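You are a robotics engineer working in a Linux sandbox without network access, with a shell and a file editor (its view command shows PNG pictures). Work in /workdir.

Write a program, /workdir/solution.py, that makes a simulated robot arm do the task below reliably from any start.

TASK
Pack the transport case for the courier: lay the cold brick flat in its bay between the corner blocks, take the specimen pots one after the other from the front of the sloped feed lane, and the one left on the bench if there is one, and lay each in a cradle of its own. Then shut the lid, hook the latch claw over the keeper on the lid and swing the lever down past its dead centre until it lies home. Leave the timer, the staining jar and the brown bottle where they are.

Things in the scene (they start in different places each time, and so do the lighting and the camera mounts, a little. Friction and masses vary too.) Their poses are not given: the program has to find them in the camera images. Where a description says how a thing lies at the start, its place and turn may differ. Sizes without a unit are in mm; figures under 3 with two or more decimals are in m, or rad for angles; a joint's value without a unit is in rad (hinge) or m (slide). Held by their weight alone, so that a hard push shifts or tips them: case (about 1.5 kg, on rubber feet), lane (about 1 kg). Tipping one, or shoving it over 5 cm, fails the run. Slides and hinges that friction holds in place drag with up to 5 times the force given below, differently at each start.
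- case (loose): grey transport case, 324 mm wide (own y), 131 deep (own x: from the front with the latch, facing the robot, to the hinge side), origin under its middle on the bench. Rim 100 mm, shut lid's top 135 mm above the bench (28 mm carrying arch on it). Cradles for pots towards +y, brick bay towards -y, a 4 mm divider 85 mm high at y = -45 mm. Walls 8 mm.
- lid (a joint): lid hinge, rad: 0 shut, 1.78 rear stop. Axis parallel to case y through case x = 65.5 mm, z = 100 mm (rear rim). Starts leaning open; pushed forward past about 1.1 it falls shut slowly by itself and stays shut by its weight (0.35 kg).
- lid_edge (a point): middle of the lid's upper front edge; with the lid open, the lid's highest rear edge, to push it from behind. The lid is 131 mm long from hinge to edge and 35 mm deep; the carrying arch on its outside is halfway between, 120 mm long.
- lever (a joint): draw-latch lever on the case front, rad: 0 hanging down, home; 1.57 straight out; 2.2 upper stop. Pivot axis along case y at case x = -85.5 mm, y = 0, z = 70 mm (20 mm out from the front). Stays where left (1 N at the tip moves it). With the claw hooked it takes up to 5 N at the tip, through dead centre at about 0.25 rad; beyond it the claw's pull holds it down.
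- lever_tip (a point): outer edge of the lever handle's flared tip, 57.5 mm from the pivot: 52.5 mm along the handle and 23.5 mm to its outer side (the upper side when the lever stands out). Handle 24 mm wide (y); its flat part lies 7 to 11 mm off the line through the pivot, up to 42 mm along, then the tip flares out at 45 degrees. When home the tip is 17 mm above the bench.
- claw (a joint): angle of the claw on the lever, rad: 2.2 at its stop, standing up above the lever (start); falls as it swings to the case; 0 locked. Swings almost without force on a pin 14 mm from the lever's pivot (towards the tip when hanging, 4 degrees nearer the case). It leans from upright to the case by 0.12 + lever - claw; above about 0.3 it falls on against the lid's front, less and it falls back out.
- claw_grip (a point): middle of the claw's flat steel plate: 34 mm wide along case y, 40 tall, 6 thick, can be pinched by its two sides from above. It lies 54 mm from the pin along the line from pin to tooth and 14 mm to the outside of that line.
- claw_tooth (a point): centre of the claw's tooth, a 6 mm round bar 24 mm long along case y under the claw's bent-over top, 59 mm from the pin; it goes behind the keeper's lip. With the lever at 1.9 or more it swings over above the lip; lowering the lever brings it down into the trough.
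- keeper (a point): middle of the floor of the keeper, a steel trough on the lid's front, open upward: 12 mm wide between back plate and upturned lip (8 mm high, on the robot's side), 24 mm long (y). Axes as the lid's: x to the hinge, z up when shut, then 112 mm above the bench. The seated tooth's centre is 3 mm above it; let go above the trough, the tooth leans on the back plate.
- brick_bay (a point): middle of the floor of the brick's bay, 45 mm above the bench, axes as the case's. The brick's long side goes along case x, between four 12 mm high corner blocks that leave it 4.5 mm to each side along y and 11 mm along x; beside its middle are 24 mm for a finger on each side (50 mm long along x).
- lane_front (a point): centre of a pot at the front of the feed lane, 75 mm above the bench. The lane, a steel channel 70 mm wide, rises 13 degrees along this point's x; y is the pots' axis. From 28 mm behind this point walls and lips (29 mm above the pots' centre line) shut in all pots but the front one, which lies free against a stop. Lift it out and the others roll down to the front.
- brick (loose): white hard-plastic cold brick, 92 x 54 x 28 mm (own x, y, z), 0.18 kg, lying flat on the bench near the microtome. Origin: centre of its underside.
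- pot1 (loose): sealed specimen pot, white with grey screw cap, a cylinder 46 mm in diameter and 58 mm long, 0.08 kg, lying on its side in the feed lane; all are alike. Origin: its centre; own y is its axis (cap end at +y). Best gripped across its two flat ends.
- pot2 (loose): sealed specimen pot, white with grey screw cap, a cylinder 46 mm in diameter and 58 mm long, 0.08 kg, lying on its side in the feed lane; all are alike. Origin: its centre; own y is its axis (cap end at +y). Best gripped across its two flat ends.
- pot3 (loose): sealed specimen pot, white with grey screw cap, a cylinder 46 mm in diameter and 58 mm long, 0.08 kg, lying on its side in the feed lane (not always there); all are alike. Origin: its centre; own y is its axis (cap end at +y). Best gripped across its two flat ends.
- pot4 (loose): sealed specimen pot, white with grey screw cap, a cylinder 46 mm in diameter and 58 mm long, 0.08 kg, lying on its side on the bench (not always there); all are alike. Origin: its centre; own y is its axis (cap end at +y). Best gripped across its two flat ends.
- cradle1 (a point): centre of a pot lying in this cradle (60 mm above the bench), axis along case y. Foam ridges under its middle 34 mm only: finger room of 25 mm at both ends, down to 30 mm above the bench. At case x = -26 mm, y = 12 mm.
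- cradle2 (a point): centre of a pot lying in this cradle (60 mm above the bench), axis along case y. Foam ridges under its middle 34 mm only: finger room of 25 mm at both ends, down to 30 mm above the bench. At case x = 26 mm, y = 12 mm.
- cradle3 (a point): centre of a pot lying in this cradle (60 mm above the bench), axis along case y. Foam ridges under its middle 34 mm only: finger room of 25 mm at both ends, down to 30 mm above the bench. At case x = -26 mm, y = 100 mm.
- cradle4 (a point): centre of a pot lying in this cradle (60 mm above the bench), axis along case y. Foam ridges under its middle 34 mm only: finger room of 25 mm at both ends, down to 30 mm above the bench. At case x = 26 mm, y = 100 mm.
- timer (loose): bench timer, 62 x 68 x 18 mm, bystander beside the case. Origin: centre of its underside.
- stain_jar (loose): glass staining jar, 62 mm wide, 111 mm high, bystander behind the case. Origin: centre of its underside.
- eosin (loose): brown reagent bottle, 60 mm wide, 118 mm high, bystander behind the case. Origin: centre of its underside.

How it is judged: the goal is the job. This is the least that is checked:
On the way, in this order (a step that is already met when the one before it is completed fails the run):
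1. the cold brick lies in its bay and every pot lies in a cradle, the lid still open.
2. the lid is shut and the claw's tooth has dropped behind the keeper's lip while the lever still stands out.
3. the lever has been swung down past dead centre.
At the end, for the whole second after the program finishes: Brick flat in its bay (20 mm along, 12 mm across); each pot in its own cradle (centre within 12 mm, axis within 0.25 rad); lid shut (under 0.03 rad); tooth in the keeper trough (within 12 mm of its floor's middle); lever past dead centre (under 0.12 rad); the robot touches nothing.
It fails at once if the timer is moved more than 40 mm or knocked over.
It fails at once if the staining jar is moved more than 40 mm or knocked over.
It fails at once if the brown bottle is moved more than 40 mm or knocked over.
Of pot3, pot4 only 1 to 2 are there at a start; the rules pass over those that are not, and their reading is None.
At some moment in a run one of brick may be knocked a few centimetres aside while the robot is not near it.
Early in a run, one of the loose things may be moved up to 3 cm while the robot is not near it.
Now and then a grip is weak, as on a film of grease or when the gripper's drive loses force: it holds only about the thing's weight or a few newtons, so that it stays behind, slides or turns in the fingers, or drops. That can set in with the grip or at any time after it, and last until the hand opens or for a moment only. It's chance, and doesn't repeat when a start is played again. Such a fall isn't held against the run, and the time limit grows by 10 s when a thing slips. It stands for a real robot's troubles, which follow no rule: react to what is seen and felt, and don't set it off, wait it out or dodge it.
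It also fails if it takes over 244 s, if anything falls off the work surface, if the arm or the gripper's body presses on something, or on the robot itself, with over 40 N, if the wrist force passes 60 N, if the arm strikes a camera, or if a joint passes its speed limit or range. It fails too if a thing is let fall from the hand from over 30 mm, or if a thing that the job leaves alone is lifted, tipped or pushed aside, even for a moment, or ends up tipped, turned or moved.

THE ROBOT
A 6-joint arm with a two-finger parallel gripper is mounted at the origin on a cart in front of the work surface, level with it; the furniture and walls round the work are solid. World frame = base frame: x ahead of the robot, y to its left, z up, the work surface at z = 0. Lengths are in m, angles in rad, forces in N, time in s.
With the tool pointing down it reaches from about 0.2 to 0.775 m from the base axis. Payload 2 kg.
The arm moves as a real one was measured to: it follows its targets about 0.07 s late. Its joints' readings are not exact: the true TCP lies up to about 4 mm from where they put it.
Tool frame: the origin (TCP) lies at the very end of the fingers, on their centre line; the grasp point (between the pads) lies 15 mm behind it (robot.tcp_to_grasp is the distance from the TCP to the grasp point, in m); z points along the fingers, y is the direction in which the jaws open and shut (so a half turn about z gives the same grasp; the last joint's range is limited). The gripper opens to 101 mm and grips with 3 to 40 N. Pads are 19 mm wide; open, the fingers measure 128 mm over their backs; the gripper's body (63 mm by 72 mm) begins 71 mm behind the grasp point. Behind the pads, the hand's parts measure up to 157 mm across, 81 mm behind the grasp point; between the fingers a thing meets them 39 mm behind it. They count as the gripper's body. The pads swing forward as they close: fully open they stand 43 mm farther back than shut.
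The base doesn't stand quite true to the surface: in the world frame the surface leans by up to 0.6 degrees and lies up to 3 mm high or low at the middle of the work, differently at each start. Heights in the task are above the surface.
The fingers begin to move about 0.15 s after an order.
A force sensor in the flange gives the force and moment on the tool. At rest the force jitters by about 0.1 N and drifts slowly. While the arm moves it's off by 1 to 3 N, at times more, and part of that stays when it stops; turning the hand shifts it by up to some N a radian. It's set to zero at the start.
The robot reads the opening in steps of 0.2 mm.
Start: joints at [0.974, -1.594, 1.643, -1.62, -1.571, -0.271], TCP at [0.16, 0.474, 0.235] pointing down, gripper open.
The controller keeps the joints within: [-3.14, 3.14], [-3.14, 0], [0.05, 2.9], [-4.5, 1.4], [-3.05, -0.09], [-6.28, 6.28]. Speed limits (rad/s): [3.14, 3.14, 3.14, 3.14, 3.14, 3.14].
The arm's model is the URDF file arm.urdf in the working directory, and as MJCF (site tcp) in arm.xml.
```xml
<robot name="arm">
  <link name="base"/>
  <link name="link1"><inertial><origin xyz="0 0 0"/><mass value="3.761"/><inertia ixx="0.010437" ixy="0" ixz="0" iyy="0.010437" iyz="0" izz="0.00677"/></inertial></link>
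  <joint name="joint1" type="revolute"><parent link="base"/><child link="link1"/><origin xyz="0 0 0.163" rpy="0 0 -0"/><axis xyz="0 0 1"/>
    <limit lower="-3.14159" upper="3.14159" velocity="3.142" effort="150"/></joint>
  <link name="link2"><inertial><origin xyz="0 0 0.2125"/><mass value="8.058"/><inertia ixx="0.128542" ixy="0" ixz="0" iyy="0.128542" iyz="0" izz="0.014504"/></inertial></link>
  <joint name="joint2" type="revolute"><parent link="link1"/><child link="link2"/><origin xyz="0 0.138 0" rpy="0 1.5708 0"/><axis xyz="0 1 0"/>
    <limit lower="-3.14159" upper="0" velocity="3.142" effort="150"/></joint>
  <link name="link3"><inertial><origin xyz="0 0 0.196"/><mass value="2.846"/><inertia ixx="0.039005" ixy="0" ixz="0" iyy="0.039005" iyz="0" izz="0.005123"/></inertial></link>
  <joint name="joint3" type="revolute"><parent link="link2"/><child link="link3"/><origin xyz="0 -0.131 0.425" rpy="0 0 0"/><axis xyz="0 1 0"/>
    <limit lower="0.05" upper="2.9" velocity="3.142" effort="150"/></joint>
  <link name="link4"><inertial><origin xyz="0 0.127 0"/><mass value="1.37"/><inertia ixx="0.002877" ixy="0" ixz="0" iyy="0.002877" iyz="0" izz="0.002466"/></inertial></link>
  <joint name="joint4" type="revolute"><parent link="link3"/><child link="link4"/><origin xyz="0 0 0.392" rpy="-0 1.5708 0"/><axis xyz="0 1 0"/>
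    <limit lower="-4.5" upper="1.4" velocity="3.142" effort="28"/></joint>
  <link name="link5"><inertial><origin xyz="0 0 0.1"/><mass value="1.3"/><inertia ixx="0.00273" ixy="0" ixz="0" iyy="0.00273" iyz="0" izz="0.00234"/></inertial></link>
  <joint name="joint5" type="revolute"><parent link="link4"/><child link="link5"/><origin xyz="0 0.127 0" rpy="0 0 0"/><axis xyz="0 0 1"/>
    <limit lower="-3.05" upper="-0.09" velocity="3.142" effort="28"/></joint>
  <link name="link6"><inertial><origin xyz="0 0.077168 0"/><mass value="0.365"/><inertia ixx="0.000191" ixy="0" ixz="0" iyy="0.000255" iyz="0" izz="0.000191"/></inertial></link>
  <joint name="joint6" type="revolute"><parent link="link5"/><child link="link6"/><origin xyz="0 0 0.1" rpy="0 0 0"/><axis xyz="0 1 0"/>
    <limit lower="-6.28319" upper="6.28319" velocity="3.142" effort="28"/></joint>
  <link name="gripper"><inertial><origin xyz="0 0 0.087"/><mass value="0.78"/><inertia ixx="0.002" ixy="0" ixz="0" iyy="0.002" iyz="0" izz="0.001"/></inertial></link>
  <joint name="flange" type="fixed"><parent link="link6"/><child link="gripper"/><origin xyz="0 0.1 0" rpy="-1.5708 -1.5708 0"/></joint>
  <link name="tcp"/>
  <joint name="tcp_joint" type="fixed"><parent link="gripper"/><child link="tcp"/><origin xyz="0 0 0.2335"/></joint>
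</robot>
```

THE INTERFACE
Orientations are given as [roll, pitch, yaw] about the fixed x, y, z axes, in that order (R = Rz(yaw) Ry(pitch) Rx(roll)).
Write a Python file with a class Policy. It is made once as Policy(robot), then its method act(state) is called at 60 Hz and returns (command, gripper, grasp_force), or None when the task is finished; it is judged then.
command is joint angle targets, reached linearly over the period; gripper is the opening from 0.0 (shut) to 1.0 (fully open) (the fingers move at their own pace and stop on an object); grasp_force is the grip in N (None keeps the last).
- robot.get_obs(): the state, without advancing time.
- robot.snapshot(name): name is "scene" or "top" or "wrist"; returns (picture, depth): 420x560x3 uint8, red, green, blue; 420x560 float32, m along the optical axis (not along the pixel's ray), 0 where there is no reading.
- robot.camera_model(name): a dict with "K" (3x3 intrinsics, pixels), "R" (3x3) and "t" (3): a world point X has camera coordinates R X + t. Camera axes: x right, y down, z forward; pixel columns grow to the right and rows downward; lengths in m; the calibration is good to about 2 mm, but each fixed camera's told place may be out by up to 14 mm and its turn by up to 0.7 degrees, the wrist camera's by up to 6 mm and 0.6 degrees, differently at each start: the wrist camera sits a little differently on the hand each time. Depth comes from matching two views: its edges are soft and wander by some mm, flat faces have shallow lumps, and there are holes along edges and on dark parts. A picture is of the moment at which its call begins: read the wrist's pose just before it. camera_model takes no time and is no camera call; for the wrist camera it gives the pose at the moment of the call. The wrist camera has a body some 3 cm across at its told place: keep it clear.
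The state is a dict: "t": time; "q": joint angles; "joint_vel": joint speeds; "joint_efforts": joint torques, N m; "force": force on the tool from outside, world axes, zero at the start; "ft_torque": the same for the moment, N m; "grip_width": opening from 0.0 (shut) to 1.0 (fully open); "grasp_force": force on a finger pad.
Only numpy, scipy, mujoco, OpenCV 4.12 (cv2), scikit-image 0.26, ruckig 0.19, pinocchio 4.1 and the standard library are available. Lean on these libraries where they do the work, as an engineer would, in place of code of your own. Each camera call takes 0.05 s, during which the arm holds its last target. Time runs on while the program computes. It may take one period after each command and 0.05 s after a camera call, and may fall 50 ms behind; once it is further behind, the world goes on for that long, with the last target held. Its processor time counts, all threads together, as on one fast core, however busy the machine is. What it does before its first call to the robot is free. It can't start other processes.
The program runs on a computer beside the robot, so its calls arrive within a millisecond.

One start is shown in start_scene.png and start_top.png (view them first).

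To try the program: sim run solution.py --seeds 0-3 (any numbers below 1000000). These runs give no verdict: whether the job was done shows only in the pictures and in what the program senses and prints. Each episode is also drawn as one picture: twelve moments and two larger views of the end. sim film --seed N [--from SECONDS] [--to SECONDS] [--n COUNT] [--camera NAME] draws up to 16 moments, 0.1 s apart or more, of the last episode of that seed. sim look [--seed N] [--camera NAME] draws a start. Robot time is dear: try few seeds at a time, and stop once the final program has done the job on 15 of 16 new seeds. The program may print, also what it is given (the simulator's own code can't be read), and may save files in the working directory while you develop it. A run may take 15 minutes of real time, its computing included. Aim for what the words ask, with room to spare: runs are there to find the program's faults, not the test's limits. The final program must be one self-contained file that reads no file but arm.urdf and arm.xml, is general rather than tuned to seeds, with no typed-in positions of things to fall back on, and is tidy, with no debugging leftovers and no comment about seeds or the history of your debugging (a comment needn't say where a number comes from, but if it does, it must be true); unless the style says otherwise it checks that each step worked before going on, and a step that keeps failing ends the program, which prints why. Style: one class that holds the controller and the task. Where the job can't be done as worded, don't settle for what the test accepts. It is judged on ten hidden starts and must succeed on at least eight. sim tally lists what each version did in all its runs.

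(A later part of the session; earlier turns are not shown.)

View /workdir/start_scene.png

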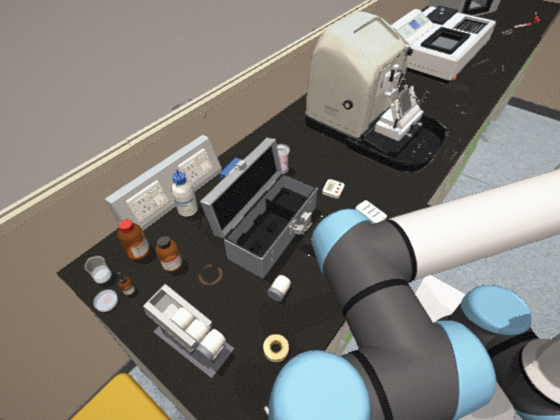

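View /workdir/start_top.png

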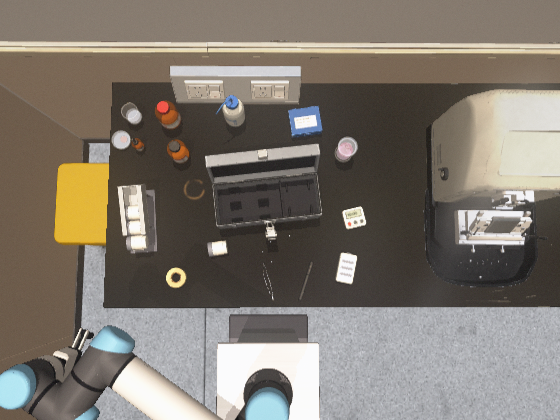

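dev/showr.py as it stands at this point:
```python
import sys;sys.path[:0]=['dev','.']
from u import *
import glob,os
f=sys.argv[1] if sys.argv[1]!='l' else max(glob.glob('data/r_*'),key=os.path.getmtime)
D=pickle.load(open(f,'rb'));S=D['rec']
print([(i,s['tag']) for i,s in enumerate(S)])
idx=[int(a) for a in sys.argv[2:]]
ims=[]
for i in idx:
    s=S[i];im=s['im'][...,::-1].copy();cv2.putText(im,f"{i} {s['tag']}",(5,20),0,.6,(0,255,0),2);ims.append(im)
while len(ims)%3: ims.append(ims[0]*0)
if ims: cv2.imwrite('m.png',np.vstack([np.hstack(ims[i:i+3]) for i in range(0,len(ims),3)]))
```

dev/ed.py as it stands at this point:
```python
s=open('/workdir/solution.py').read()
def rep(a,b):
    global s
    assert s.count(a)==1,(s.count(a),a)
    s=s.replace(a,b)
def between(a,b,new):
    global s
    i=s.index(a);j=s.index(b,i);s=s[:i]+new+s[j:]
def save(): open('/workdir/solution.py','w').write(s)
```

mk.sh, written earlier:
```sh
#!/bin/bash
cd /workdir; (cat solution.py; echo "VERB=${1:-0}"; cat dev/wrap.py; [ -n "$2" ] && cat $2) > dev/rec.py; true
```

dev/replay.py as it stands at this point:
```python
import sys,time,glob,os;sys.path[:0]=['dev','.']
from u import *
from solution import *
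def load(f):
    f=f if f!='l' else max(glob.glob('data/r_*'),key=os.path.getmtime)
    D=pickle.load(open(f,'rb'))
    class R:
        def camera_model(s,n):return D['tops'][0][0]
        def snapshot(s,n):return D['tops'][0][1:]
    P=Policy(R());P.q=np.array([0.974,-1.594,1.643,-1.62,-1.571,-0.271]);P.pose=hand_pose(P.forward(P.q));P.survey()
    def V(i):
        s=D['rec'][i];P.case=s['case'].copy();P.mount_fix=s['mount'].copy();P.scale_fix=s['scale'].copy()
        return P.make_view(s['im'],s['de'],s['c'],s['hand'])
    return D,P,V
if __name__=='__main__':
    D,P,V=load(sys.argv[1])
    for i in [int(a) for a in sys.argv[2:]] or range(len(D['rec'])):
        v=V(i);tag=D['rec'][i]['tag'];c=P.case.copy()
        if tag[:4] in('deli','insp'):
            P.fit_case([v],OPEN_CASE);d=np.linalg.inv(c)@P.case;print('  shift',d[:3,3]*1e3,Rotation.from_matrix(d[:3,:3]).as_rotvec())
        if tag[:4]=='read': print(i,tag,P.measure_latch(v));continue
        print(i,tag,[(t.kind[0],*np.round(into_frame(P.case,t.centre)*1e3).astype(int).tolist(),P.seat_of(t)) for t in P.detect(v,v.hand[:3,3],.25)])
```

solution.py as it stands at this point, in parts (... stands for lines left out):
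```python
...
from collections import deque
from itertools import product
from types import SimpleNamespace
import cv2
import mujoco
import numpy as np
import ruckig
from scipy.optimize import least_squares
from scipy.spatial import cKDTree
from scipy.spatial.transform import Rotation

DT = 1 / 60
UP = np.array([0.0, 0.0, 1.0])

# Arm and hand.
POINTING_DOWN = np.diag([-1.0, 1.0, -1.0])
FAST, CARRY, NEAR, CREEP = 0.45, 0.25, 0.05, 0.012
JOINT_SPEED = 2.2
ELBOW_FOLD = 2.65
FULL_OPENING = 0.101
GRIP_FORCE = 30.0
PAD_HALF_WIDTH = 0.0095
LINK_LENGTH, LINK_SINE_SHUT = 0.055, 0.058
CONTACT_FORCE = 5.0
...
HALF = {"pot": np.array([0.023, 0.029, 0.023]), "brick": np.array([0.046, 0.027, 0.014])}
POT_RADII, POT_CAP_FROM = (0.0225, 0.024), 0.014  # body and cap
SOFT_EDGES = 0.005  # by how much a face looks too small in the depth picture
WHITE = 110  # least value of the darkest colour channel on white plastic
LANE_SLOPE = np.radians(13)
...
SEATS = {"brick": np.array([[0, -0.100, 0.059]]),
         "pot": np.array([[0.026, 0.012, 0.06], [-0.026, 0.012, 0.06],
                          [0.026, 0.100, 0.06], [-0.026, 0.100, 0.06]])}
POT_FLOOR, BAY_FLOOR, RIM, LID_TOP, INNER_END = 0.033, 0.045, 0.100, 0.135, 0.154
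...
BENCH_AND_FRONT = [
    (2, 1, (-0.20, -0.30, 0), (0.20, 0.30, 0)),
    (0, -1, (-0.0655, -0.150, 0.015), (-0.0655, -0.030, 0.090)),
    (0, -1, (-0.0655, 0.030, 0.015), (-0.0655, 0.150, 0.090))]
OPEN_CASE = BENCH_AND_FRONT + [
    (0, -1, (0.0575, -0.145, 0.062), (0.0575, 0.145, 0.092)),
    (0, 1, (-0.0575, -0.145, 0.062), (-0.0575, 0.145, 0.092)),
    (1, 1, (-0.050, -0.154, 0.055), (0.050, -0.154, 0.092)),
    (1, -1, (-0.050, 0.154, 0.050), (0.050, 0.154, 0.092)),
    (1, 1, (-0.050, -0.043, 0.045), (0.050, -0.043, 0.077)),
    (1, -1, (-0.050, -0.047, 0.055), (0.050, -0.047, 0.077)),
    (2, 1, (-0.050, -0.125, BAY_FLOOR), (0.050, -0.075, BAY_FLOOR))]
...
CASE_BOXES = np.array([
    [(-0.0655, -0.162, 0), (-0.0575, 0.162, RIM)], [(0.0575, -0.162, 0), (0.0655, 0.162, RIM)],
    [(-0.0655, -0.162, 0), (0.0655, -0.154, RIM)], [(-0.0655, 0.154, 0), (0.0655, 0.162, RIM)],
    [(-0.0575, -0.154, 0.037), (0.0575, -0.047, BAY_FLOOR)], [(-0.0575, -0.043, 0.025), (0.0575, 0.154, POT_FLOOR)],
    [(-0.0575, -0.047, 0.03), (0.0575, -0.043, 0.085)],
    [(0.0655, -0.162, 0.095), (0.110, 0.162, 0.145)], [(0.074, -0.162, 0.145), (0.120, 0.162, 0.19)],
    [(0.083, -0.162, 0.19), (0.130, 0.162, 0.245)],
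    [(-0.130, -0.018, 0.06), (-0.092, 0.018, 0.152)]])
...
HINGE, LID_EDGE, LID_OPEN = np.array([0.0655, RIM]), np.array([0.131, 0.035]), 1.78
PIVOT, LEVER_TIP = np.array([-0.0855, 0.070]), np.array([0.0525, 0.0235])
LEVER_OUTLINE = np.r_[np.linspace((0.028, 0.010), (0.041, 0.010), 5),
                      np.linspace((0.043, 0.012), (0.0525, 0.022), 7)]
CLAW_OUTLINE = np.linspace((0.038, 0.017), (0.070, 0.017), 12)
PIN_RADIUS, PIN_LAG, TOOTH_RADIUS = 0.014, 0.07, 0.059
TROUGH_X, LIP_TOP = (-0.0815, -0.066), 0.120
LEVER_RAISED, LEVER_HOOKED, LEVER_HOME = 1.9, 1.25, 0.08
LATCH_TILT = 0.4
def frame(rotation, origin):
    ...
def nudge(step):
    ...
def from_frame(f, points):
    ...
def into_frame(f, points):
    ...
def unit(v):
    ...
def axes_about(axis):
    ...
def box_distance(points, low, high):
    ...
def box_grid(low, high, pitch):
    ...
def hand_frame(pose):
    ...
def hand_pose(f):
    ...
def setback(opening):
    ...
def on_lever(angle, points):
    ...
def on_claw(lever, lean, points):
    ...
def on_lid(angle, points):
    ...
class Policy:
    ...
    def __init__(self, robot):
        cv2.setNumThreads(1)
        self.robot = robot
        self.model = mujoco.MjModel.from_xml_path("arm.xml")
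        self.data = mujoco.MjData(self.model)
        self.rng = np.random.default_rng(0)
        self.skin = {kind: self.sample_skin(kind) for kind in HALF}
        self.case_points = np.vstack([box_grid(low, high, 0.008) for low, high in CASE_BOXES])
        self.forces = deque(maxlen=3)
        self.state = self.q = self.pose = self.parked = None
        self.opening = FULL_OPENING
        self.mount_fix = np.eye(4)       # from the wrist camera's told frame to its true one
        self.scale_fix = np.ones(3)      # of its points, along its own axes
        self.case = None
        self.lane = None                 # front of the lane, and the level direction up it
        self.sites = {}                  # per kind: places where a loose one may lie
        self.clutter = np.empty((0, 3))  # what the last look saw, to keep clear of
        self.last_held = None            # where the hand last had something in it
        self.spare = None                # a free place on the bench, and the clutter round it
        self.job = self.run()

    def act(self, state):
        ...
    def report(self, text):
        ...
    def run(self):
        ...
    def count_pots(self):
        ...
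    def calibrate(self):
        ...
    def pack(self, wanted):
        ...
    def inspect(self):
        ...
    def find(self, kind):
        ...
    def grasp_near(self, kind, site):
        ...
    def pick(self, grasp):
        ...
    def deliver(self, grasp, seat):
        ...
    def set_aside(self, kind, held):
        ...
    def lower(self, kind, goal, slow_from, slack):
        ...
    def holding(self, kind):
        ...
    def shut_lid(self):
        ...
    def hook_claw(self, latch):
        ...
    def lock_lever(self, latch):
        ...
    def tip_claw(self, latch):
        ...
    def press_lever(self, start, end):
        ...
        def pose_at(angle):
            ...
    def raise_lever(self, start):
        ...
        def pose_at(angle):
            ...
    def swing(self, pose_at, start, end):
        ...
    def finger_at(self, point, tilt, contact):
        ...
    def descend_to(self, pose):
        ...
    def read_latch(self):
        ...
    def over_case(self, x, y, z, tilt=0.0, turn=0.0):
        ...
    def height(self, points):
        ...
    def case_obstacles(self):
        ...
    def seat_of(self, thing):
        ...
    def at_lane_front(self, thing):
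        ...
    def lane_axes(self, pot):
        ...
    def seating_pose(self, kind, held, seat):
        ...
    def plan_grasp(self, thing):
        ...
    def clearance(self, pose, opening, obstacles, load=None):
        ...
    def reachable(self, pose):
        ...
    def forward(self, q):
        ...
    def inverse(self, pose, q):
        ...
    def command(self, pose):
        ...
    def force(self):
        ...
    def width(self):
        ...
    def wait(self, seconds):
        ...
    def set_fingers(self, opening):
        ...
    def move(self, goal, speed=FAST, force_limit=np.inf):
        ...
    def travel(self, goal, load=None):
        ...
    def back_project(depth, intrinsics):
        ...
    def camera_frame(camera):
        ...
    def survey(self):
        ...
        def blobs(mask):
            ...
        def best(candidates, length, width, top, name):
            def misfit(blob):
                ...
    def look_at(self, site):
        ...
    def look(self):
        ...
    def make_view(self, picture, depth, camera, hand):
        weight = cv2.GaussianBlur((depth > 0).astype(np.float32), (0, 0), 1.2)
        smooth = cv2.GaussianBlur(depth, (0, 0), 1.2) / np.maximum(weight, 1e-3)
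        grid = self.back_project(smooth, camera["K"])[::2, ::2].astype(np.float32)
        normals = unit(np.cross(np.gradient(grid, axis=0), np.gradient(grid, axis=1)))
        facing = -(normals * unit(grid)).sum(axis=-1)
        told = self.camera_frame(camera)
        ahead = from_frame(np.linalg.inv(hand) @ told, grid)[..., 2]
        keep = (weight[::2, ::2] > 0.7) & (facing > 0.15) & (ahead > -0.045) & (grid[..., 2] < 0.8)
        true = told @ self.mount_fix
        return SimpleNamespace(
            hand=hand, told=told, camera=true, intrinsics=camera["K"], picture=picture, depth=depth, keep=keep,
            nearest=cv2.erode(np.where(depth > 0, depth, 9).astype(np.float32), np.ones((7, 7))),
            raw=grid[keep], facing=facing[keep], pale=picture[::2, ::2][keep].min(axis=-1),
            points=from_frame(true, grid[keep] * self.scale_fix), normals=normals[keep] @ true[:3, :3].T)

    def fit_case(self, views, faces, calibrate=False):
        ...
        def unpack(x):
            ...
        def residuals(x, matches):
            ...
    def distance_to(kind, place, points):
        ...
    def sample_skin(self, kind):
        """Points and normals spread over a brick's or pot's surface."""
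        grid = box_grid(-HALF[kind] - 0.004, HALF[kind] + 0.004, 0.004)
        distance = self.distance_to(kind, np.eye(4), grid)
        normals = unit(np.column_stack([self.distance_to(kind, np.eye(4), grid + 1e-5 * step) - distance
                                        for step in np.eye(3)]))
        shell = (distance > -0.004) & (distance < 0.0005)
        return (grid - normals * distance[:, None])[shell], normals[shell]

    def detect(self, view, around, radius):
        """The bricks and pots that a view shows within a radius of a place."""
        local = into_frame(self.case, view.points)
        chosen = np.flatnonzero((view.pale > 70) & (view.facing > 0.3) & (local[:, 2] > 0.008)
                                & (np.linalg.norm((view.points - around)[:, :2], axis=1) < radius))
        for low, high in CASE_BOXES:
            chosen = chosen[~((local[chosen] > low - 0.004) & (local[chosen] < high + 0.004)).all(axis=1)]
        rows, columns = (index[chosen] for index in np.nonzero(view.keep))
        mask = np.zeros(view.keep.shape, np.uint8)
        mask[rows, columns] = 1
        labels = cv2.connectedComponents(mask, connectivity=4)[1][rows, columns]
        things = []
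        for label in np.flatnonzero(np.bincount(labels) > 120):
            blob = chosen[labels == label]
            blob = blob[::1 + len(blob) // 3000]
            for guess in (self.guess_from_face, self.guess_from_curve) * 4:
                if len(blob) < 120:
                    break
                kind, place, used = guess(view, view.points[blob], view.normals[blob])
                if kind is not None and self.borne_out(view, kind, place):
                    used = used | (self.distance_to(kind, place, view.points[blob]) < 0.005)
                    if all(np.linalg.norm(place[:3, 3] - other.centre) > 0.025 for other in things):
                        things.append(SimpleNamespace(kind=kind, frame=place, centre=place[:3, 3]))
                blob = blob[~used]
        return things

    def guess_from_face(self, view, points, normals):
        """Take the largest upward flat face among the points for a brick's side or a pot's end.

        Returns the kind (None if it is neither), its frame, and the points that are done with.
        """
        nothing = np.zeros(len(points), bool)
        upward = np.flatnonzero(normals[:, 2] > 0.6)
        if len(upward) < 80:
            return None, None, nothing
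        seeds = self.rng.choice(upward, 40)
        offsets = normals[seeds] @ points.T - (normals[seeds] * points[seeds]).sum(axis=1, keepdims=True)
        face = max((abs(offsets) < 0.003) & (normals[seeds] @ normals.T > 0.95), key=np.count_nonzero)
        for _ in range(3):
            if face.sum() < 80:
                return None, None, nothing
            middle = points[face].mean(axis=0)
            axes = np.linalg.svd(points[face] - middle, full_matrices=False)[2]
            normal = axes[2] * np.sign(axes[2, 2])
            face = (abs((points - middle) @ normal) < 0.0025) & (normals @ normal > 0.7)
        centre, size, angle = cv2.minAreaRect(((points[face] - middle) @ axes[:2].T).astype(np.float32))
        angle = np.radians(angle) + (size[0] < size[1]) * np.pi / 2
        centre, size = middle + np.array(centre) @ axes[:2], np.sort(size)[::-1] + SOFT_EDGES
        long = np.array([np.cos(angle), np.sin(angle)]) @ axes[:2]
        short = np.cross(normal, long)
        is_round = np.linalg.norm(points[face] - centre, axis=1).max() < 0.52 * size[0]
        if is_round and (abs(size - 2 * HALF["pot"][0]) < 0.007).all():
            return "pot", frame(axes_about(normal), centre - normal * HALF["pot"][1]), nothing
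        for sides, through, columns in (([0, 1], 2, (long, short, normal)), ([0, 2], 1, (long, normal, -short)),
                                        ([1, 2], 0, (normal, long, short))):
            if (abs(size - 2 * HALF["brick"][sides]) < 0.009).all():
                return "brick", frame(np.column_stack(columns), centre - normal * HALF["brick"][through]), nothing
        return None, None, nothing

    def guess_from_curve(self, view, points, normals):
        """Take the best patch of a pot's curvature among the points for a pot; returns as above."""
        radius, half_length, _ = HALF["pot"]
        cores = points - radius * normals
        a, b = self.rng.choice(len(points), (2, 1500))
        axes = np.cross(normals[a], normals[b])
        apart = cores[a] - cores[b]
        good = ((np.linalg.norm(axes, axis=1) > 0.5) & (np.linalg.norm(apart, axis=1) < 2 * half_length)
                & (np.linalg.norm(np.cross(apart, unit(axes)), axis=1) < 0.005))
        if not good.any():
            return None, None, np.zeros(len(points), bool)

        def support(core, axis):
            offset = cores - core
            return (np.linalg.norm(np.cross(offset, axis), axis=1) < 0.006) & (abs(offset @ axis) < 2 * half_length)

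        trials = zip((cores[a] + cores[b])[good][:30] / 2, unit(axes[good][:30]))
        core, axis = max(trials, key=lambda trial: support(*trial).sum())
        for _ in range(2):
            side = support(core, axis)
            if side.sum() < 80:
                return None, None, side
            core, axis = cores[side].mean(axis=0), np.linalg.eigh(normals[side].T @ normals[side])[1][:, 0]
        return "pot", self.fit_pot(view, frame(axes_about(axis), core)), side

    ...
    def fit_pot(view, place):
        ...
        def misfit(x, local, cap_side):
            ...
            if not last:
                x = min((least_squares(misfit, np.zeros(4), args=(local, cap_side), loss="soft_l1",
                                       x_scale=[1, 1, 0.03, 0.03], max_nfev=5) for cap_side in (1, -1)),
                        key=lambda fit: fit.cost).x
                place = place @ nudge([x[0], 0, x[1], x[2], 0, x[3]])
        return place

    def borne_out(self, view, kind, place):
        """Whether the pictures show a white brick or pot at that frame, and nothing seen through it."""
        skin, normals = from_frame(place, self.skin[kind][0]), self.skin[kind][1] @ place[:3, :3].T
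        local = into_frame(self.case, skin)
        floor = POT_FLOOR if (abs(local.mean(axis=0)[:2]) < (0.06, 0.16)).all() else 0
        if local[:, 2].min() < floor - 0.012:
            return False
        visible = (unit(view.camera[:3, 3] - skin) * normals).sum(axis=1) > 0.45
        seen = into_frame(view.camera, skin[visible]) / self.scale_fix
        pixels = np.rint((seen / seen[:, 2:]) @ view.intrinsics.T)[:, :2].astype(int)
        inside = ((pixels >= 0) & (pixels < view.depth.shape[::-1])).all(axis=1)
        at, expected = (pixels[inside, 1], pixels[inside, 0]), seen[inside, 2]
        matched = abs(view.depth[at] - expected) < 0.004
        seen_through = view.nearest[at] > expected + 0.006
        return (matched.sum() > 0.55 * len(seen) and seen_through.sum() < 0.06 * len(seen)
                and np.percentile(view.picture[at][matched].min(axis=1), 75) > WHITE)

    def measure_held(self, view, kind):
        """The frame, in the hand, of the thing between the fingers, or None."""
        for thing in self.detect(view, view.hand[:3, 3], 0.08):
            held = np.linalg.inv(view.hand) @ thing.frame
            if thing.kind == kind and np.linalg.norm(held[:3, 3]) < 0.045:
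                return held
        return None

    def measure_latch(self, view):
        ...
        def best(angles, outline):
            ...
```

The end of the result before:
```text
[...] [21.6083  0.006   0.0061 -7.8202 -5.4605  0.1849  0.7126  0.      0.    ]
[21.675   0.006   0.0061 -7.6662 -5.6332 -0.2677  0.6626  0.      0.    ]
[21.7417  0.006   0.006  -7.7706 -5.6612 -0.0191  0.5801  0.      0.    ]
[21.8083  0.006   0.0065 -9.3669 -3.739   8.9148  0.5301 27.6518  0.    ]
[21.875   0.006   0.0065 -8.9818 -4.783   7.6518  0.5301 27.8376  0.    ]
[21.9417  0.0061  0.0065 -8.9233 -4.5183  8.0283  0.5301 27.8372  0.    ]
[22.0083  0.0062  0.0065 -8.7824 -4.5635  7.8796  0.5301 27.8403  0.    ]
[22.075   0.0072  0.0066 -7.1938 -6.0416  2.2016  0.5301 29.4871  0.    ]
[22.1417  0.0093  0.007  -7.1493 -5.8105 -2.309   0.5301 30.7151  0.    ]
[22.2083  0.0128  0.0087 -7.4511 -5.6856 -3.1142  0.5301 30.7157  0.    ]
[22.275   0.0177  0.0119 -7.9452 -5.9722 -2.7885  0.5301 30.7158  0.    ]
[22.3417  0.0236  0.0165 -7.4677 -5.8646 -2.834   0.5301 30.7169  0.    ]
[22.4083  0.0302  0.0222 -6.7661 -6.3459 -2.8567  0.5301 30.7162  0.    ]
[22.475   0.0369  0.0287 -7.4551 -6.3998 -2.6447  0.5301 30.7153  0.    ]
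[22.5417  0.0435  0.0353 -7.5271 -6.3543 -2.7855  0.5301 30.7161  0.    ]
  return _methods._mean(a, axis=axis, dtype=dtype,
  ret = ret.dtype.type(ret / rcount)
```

```bash
cd /workdir; sed -i 's/0.45, 0.25, 0.05, 0.012/0.45, 0.25, 0.04, 0.012/; s/deque(maxlen=3)/deque(maxlen=2)/' solution.py; dev/mk.sh 0; time sim run dev/rec.py --seeds 0
```

```text
seed 0: ran (176.79 s, 1.18 s of it while the program computed)
  peaks (forces smoothed over 0.04 s; joint_speed as a share of its limit): {'wrist_N': 11.89, 'joint_speed': 0.68}
  printed:
       3.4 s  pots: 3 in the lane, 1 on the bench
       case [0.562 0.041 0.007] -0.109 [0.9937 0.9937 0.993 ]
        contact 15.9 short by [ 0.  -0.1 13.6] 0.012
      16.6 s  wrist camera corrected by [-5.  -2.8  0.8] mm
        pick brick [-0.113 -0.33   0.014] [-0.08 -0.    0.  ] 0.072 True
        held (array([  1.1,  -0. , -10. ]), array([-0.01,  1.  , -0.01]), array([ 0.  , -0.01, -1.  ])) 0.0533
        contact 30.0 short by [-0.1  0.   2.9] 0.012
        inspect 33.2 [('b', 1, -98, 59)]
      33.2 s  seated: 1 brick, 0 pots; lying wrong in the case: 0
        pick pot [-0.136  0.294  0.073] [ 0.22 -0.    0.  ] 0.076 True
        held None 0.0577
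      43.0 s  laying the pot on the bench for a new grip
        contact 49.1 short by [-0.   0.   1.9] 0.012
        inspect 53.0 [('b', 6, -104, 59)]
      53.0 s  seated: 1 brick, 0 pots; lying wrong in the case: 0
        pick pot [-0.114 -0.33   0.021] [ 0.01 -0.    0.  ] 0.076 True
        held None 0.0575
      63.2 s  laying the pot on the bench for a new grip
        contact 69.4 short by [ 0.1 -0.   1.6] 0.012
        inspect 73.3 [('b', 5, -105, 59)]
      73.3 s  seated: 1 brick, 0 pots; lying wrong in the case: 0
        pick pot [-0.114 -0.33   0.021] [ 0.01 -0.    0.  ] 0.076 True
        held None 0.0577
      83.5 s  laying the pot on the bench for a new grip
        contact 89.8 short by [-0.   0.   1.4] 0.012
        inspect 93.6 [('b', 5, -104, 59)]
      93.6 s  seated: 1 brick, 0 pots; lying wrong in the case: 0
        pick pot [-0.114 -0.33   0.021] [ 0.02 -0.    0.  ] 0.076 True
        held None 0.0577
     103.9 s  laying the pot on the bench for a new grip
        contact 110.1 short by [-0.   0.   1.6] 0.012
        inspect 114.0 [('b', 5, -104, 59)]
     114.0 s  seated: 1 brick, 0 pots; lying wrong in the case: 0
        pick pot [-0.114 -0.33   0.022] [-0.02 -0.    0.  ] 0.076 True
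        held None 0.0579
     124.2 s  laying the pot on the bench for a new grip
        inspect 134.6 [('b', 5, -104, 59)]
     134.6 s  seated: 1 brick, 0 pots; lying wrong in the case: 0
        pick pot [-0.114 -0.331  0.021] [ 0.04 -0.    0.  ] 0.076 True
        held None 0.0579
     144.9 s  laying the pot on the bench for a new grip
        contact 151.2 short by [0.  0.  1.6] 0.012
        inspect 155.1 [('b', 4, -104, 59)]
     155.1 s  seated: 1 brick, 0 pots; lying wrong in the case: 0
        pick pot [-0.114 -0.329  0.022] [-0.02 -0.    0.  ] 0.076 True
        held None 0.0577
     165.3 s  laying the pot on the bench for a new grip
        contact 171.5 short by [-0.   0.1  1.5] 0.012
        inspect 175.4 [('b', 5, -104, 59)]
     175.4 s  seated: 1 brick, 0 pots; lying wrong in the case: 0
     175.4 s  stopped: packing keeps failing (pot still to be seated)
    data/r_2193480.pkl
seed 0 drawn, picture: /workdir/pics/film_4_0.png
1 run

real	3m55.425s
user	0m0.033s
sys	0m0.004s
```

```bash
cd /workdir; python3 dev/showr.py l 9 10 11 >/dev/null; python3 - <<'E'
import sys;sys.path[:0]=['dev','.']
from replay import *
D,P,V=load('l');v=V(10)
o=P.borne_out
def b(view,kind,place):
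    r=o(view,kind,place);h=np.linalg.inv(view.hand)@place;print(kind,h[:3,3],h[:3,1],r)
    skin, normals = from_frame(place, P.skin[kind][0]), P.skin[kind][1] @ place[:3, :3].T
    visible = (unit(view.camera[:3, 3] - skin) * normals).sum(axis=1) > 0.45
    seen = into_frame(view.camera, skin[visible]) / P.scale_fix
    px = np.rint((seen / seen[:, 2:]) @ view.intrinsics.T)[:, :2].astype(int)
    d=view.depth[px[:,1],px[:,0]];print(len(d),(abs(d-seen[:,2])<.004).mean(),(view.nearest[px[:,1],px[:,0]]>seen[:,2]+.006).mean())
    return r
P.borne_out=b
print(P.measure_held(v,'pot'))
T=into_frame(v.hand,v.points);m=(abs(T)<.06).all(1)&(v.facing>.3)&(v.pale>70)
im=np.hstack([plot(T[m,1],T[m,0],(-60,-50),(60,50),7,dot=1),plot(T[m,0],T[m,2],(-60,-60),(60,40),7,dot=1)])
cv2.imwrite('m.png',np.vstack([cv2.imread('m.png'),im]))
E
```

View /workdir/m.png

```text
brick [-0.0149  0.0017  0.0056] [ 0.0333  0.9989 -0.0318] True
115 0.808695652173913 0.0
None
```

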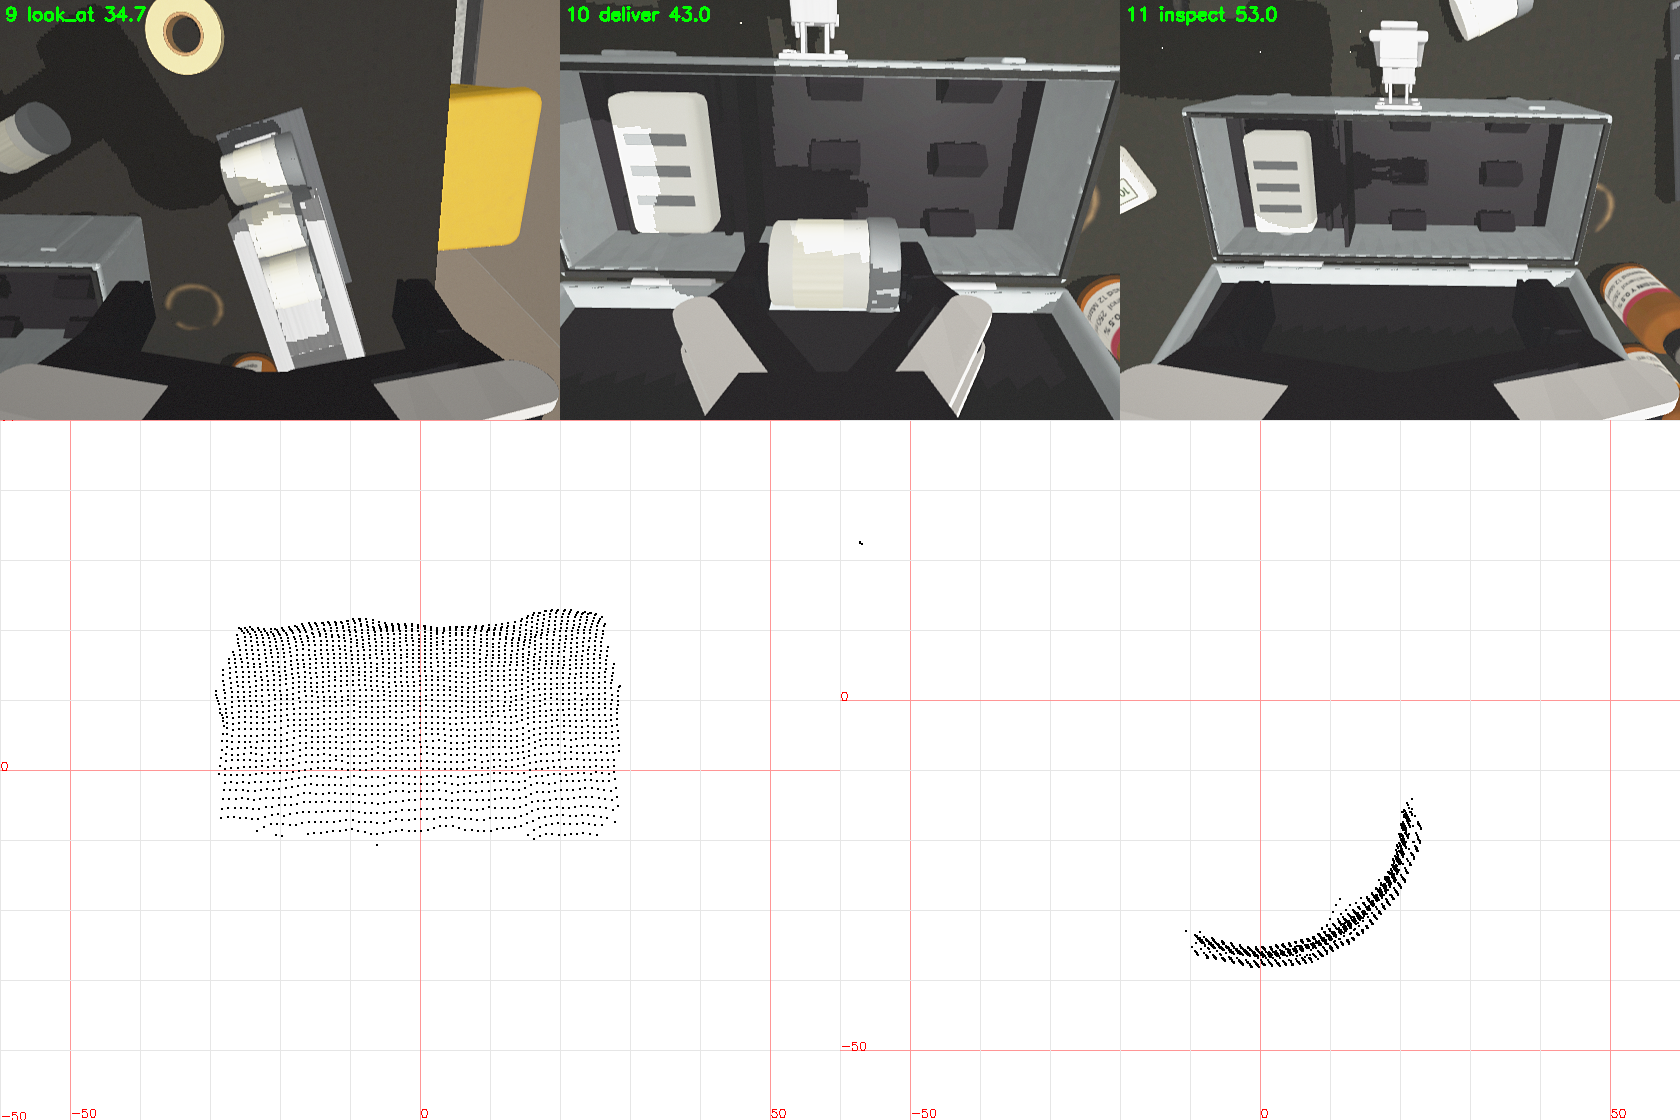

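```bash
cd /workdir; cat > dev/ed4.py <<'E'
from ed import *
between('''            for guess in (self.guess_from_face''','''        return things''','''            for guess in (self.guess_from_curve, self.guess_from_face):
                rest = blob
                for thing in things:
                    rest = rest[self.distance_to(thing.kind, thing.frame, view.points[rest]) > 0.005]
                for _ in range(5):
                    if len(rest) < 100:
                        break
                    kind, place, used = guess(view, view.points[rest], view.normals[rest])
                    if kind is not None and self.borne_out(view, kind, place):
                        used |= self.distance_to(kind, place, view.points[rest]) < 0.005
                        if all(np.linalg.norm(place[:3, 3] - other.centre) > 0.025 for other in things):
                            things.append(SimpleNamespace(kind=kind, frame=place, centre=place[:3, 3]))
                    rest = rest[~used]
''')
between('''        nothing = np.zeros(len(points), bool)
        upward''','''        seeds =''','''        upward = np.flatnonzero(normals[:, 2] > 0.6)
        if len(upward) < 80:
            return None, None, np.ones(len(points), bool)
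''')
s_i=None
import ed
ed.s=ed.s.replace('return None, None, nothing','return None, None, face').replace(', nothing\n',', face\n')
rep('''        centre, size, angle = cv2.minAreaRect(((points[face]''','''        if face.sum() < 80 or np.median(normals[face] @ normal) < 0.98:
            return None, None, face
        centre, size, angle = cv2.minAreaRect(((points[face]''')
rep('''        if not good.any():
            return None, None, np.zeros(len(points), bool)''','''        if not good.any():
            return None, None, np.ones(len(points), bool)''')
between('''        ahead = from_frame''','''        true = told''','''        x, y, z = np.moveaxis(from_frame(np.linalg.inv(hand) @ told @ self.mount_fix, grid), -1, 0)
        past_tips = z + setback(self.width())
        own_hand = ((past_tips < 0.008) & (abs(x) < 0.03) & (abs(y) < 0.1)
                    & ((abs(y) > self.width() / 2 - (0.001 if self.opening == 0 else 0.012)) | (past_tips < -0.045)))
        keep = (weight[::2, ::2] > 0.7) & (facing > 0.15) & ~own_hand & (grid[..., 2] < 0.8)
''')
save()
E
python3 dev/ed4.py; sed -i "s/s=D\['rec'\]\[i\];/s=D['rec'][i];P.state={'grip_width':s['w']\/.101,'t':0};P.opening=.101 if s['w']>.09 else 0;/" dev/replay.py; python3 dev/replay.py l | grep -v shift
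```

```text
0 look_at 2.0 [('p', -148, 295, 81, None), ('p', -105, 309, 92, None), ('p', -61, 321, 102, None)]
1 look_at 3.4 [('p', -156, 77, 26, None)]
2 calibrate 7.2 [('p', 60, 77, 89, None), ('p', 60, -11, 88, None), ('p', -164, 76, 27, None)]
3 calibrate 8.9 [('p', 64, 92, 88, None), ('p', 64, -89, 87, None), ('p', -161, 73, 27, None)]
4 calibrate 10.7 [('p', 70, -83, 90, None), ('p', 71, 94, 90, None)]
5 calibrate 11.8 []
6 look_at 18.4 [('b', -113, -330, 14, None)]
7 deliver 26.7 [('p', -1, -88, 125, None)]
8 inspect 33.2 [('p', 0, -106, 51, None)]
9 look_at 34.7 [('p', -136, 294, 73, None), ('p', -94, 308, 84, None), ('p', -50, 320, 94, None)]
10 deliver 43.0 [('p', -1, -104, 51, None), ('p', 26, 13, 142, None)]
11 inspect 53.0 [('p', 5, -95, 52, None)]
12 look_at 54.6 [('p', -114, -330, 21, None)]
13 deliver 63.2 [('p', 3, -112, 51, None), ('p', 26, 13, 142, None)]
14 inspect 73.3 [('p', 4, -95, 52, None), ('p', 35, -103, 51, None)]
15 look_at 74.8 [('p', -114, -330, 21, None)]
16 deliver 83.5 [('p', 3, -104, 51, None), ('p', 26, 13, 142, None)]
17 inspect 93.6 [('p', 4, -102, 51, None), ('p', 35, -103, 51, None)]
18 look_at 95.2 [('p', -114, -330, 21, None)]
19 deliver 103.9 [('p', 4, -114, 51, None), ('p', 26, 13, 142, None)]
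20 inspect 114.0 [('p', 5, -106, 51, None), ('p', -22, -104, 52, None)]
21 look_at 115.5 [('p', -114, -330, 22, None)]
22 deliver 124.2 [('p', 5, -109, 51, None), ('p', 26, 13, 142, None)]
23 inspect 134.6 [('p', 4, -103, 51, None), ('p', 35, -103, 51, None)]
24 look_at 136.2 [('p', -114, -331, 21, None)]
25 deliver 144.9 [('p', 3, -113, 51, None), ('p', 26, 13, 142, None)]
26 inspect 155.1 [('p', 4, -95, 52, None)]
27 look_at 156.6 [('p', -114, -329, 22, None)]
28 deliver 165.3 [('p', 4, -110, 51, None), ('p', 25, 13, 142, None)]
29 inspect 175.4 [('p', 4, -98, 52, None)]
```

```bash
cd /workdir; cat > dev/ed5.py <<'E'
from ed import *
between('''        seen = into_frame(view.camera, skin[visible])''','''    def measure_held''','''        seen = into_frame(view.camera, skin[visible]) / self.scale_fix
        pixels = np.rint((seen / seen[:, 2:]) @ view.intrinsics.T)[:, :2].astype(int)
        inside = ((pixels >= 0) & (pixels < view.nearest.shape[::-1])).all(axis=1)
        seen_through = view.nearest[pixels[inside, 1], pixels[inside, 0]] > seen[inside, 2] + 0.006
        gaps, index = view.tree.query(skin[visible])
        matched = (gaps < 0.003) & ((view.normals[index] * normals[visible]).sum(axis=1) > 0.96)
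        self.dbg=(matched.mean(),seen_through.sum()/len(seen))
        return (matched.mean() > 0.5 and seen_through.sum() < 0.06 * len(seen)
                and np.percentile(view.pale[index[matched]], 75) > WHITE)

''')
rep('''picture=picture, depth=depth, keep=keep,''','''keep=keep,''')
rep('''        true = told @ self.mount_fix
''','''        points = from_frame(true, grid[keep] * self.scale_fix)
''')
rep('''        x, y, z = np.moveaxis(from_frame(np.linalg.inv(hand) @ told @ self.mount_fix, grid), -1, 0)''','''        true = told @ self.mount_fix
        x, y, z = np.moveaxis(from_frame(np.linalg.inv(hand) @ true, grid), -1, 0)''')
rep('''points=from_frame(true, grid[keep] * self.scale_fix), normals''','''points=points, tree=cKDTree(points, balanced_tree=False), normals''')
save()
E
python3 dev/ed5.py; cat > dev/scores.py <<'E'
import sys;sys.path[:0]=['dev','.']
from replay import *
D,P,V=load(sys.argv[1]);o=P.borne_out
def b(view,kind,place):
    P.dbg=None;r=o(view,kind,place)
    if P.dbg and P.dbg[0]>.25: print('    ',kind,np.round(into_frame(P.case,place[:3,3])*1e3),np.round(P.dbg,2),r)
    return r
P.borne_out=b
for i in [int(a) for a in sys.argv[2:]] or range(len(D['rec'])):
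    print(i,D['rec'][i]['tag']);v=V(i);P.detect(v,v.hand[:3,3],.25)
E
python3 dev/scores.py l $(seq 0 16)
```

```text
0 look_at 2.0
     pot [-148.  295.   81.] [0.73 0.  ] True
     pot [-105.  309.   92.] [0.53 0.  ] True
     pot [-61. 321. 102.] [0.52 0.  ] True
1 look_at 3.4
     pot [-156.   77.   26.] [0.77 0.  ] True
     pot [-140.  281.   79.] [0.31 0.17] False
     pot [-51.  64.  92.] [0.28 0.56] False
     pot [-51. 116.  93.] [0.3  0.56] False
     pot [-52. 112.  57.] [0.32 0.23] False
2 calibrate 7.2
     pot [60. 77. 89.] [0.32 0.  ] False
     pot [ 59. -27.  88.] [0.28 0.04] False
     pot [  57. -105.   87.] [0.26 0.09] False
     pot [-164.   76.   27.] [0.69 0.  ] True
3 calibrate 8.9
     pot [64. 92. 88.] [0.34 0.02] False
     pot [66. 89. 89.] [0.29 0.  ] False
     pot [ 64. -90.  87.] [0.39 0.  ] False
     pot [-161.   73.   27.] [0.7 0. ] True
4 calibrate 10.7
     pot [-155.   75.   26.] [0.4 0. ] False
     pot [ 70. -83.  90.] [0.51 0.  ] True
     pot [71. 94. 90.] [0.35 0.  ] False
5 calibrate 11.8
6 look_at 18.4
     brick [-113. -330.   14.] [0.67 0.  ] True
7 deliver 26.7
     pot [  -0. -109.  125.] [0.44 0.01] False
     pot [ -1. -88. 125.] [0.39 0.01] False
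     pot [ -1. -99. 125.] [0.3  0.01] False
     pot [-19. -98. 126.] [0.3  0.03] False
     brick [ -1. -98. 133.] [0.64 0.02] True
8 inspect 33.2
     pot [-147.   74.   21.] [0.43 0.  ] False
     pot [  0. -88.  52.] [0.42 0.07] False
     pot [   0. -107.   51.] [0.41 0.  ] False
     pot [   1. -101.   52.] [0.35 0.  ] False
     brick [  2. -98.  59.] [0.69 0.  ] True
9 look_at 34.7
     pot [-147.   79.   21.] [0.41 0.  ] False
     pot [-136.  294.   73.] [0.78 0.  ] True
     pot [-94. 308.  84.] [0.54 0.  ] True
     pot [-50. 320.  94.] [0.5 0. ] False
10 deliver 43.0
     pot [  0. -87.  51.] [0.39 0.17] False
     pot [   1. -106.   52.] [0.29 0.  ] False
     pot [  1. -97.  52.] [0.36 0.  ] False
     pot [  -2. -107.   52.] [0.3 0. ] False
     brick [  2. -98.  59.] [0.65 0.03] True
     pot [ 26.  13. 142.] [0.86 0.  ] True
11 inspect 53.0
     pot [-148.   73.   21.] [0.31 0.  ] False
     pot [  5. -94.  51.] [0.48 0.06] False
     pot [   4. -106.   51.] [0.31 0.  ] False
     pot [   5. -103.   52.] [0.28 0.01] False
     brick [   5. -104.   59.] [0.67 0.  ] True
12 look_at 54.6
     pot [-114. -330.   21.] [0.74 0.  ] True
13 deliver 63.2
     pot [  4. -94.  52.] [0.39 0.13] False
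     pot [   5. -110.   52.] [0.28 0.  ] False
     pot [ -14. -104.   52.] [0.3  0.01] False
     pot [   6. -103.   52.] [0.29 0.  ] False
     brick [   5. -104.   59.] [0.67 0.02] True
     pot [ 26.  13. 142.] [0.83 0.  ] True
14 inspect 73.3
     pot [-147.   73.   21.] [0.35 0.  ] False
     pot [  4. -94.  51.] [0.44 0.07] False
     pot [   4. -107.   51.] [0.35 0.  ] False
     pot [   8. -103.   51.] [0.34 0.  ] False
     pot [   1. -115.   51.] [0.38 0.  ] False
     brick [   5. -104.   59.] [0.66 0.  ] True
15 look_at 74.8
     pot [-114. -330.   21.] [0.71 0.  ] True
16 deliver 83.5
     pot [   4. -104.   52.] [0.29 0.01] False
     pot [  4. -94.  52.] [0.37 0.15] False
     pot [   4. -114.   52.] [0.31 0.  ] False
     brick [   5. -104.   59.] [0.66 0.02] True
     pot [ 26.  13. 142.] [0.86 0.  ] True
```

```bash
cd /workdir; cat > dev/ed6.py <<'E'
from ed import *
between('''        things = []
        for label in''','''    def guess_from_face''','''        guesses = []
        for label, guess in product(np.flatnonzero(np.bincount(labels) > 100), (self.guess_from_curve, self.guess_from_face)):
            rest = chosen[labels == label]
            rest = rest[::1 + len(rest) // 3000]
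            for _ in range(5):
                if len(rest) < 100:
                    break
                kind, place, used = guess(view, view.points[rest], view.normals[rest])
                if kind is not None:
                    guesses.append(SimpleNamespace(kind=kind, frame=place, centre=place[:3, 3],
                                                   score=self.agreement(view, kind, place)))
                rest = rest[~used]
        things = []
        for guess in sorted(guesses, key=lambda guess: -guess.score):
            if guess.score > 0.6 and all(self.distance_to(t.kind, t.frame, [guess.centre])[0] > 0.008 for t in things):
                things.append(guess)
        return things

''')
between('''    def borne_out''','''        visible =''','''    def agreement(self, view, kind, place):
        """The share of a brick's or pot's near side that the view bears out.

        It is zero if the thing isn't white, is seen through, or would be sunk in the bench or the case.
        """
        skin, normals = from_frame(place, self.skin[kind][0]), self.skin[kind][1] @ place[:3, :3].T
        if self.height(skin).min() < -0.012 or (self.distance_to(kind, place, self.case_obstacles()) < -0.008).sum() > 3:
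            return 0
''')
between('''        self.dbg=''','''    def measure_held''','''        if not matched.any() or seen_through.sum() > 0.06 * len(seen):
            return 0
        return matched.mean() * (np.percentile(view.pale[index[matched]], 75) > WHITE)

''')
rep('''        """Points and normals spread over a brick's or pot's surface."""''','''        """Points and normals spread over a brick's or pot's surface, away from its edges."""''')
rep('''        shell = (distance > -0.004) & (distance < 0.0005)
        return (grid - normals * distance[:, None])[shell], normals[shell]''','''        skin = grid - normals * distance[:, None]
        inner = abs(self.distance_to(kind, np.eye(4), skin - 0.005 * normals) + 0.005) < 1e-4
        shell = (distance > -0.004) & (distance < 0.0005) & inner
        return skin[shell], normals[shell]''')
save()
E
python3 dev/ed6.py; cat > dev/scores.py <<'E'
import sys;sys.path[:0]=['dev','.']
from replay import *
D,P,V=load(sys.argv[1]);o=P.agreement
def b(view,kind,place):
    r=o(view,kind,place)
    if r>.4: print('  ',kind[0],np.round(into_frame(P.case,place[:3,3])*1e3).astype(int).tolist(),np.round(r,2),end='')
    return r
P.agreement=b
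for i in [int(a) for a in sys.argv[2:]] or range(len(D['rec'])):
    print(i,D['rec'][i]['tag'],end='');v=V(i);t=time.time();th=P.detect(v,v.hand[:3,3],.25);print(' =>',[t.kind[0] for t in th],round(time.time()-t,2))
E
python3 dev/scores.py l $(seq 0 16)
```

```text
0 look_at 2.0   p [-148, 295, 81] 0.84   p [-105, 309, 92] 0.64   p [-61, 321, 102] 0.62 => ['p', 'p', 'p'] 0.37
1 look_at 3.4   p [-156, 77, 26] 0.88 => ['p'] 0.55
2 calibrate 7.2   p [-164, 76, 27] 0.81 => ['p'] 0.23
3 calibrate 8.9   p [-161, 73, 27] 0.83 => ['p'] 0.19
4 calibrate 10.7   p [-155, 75, 26] 0.48 => [] 0.06
5 calibrate 11.8 => [] 0.17
6 look_at 18.4   b [-113, -330, 14] 0.95 => ['b'] 0.24
7 deliver 26.7   p [0, -109, 125] 0.47   b [-1, -98, 133] 0.94 => ['b'] 0.26
8 inspect 33.2   p [-147, 74, 21] 0.49   b [2, -98, 59] 0.96 => ['b'] 0.1
9 look_at 34.7   p [-147, 79, 21] 0.49   p [-136, 294, 73] 0.92   p [-94, 308, 84] 0.65   p [-50, 320, 94] 0.61 => ['p', 'p', 'p'] 0.19
10 deliver 43.0   b [2, -98, 59] 0.93   p [26, 13, 142] 0.89 => ['b', 'p'] 0.14
11 inspect 53.0   b [5, -104, 59] 0.93 => ['b'] 0.13
12 look_at 54.6   p [-114, -330, 21] 0.89 => ['p'] 0.16
13 deliver 63.2   b [5, -104, 59] 0.96   p [26, 13, 142] 0.88 => ['b', 'p'] 0.15
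14 inspect 73.3   p [-147, 73, 21] 0.4   b [5, -104, 59] 0.91 => ['b'] 0.11
15 look_at 74.8   p [-114, -330, 21] 0.84 => ['p'] 0.16
16 deliver 83.5   b [5, -104, 59] 0.95   p [26, 13, 142] 0.9 => ['b', 'p'] 0.11
```

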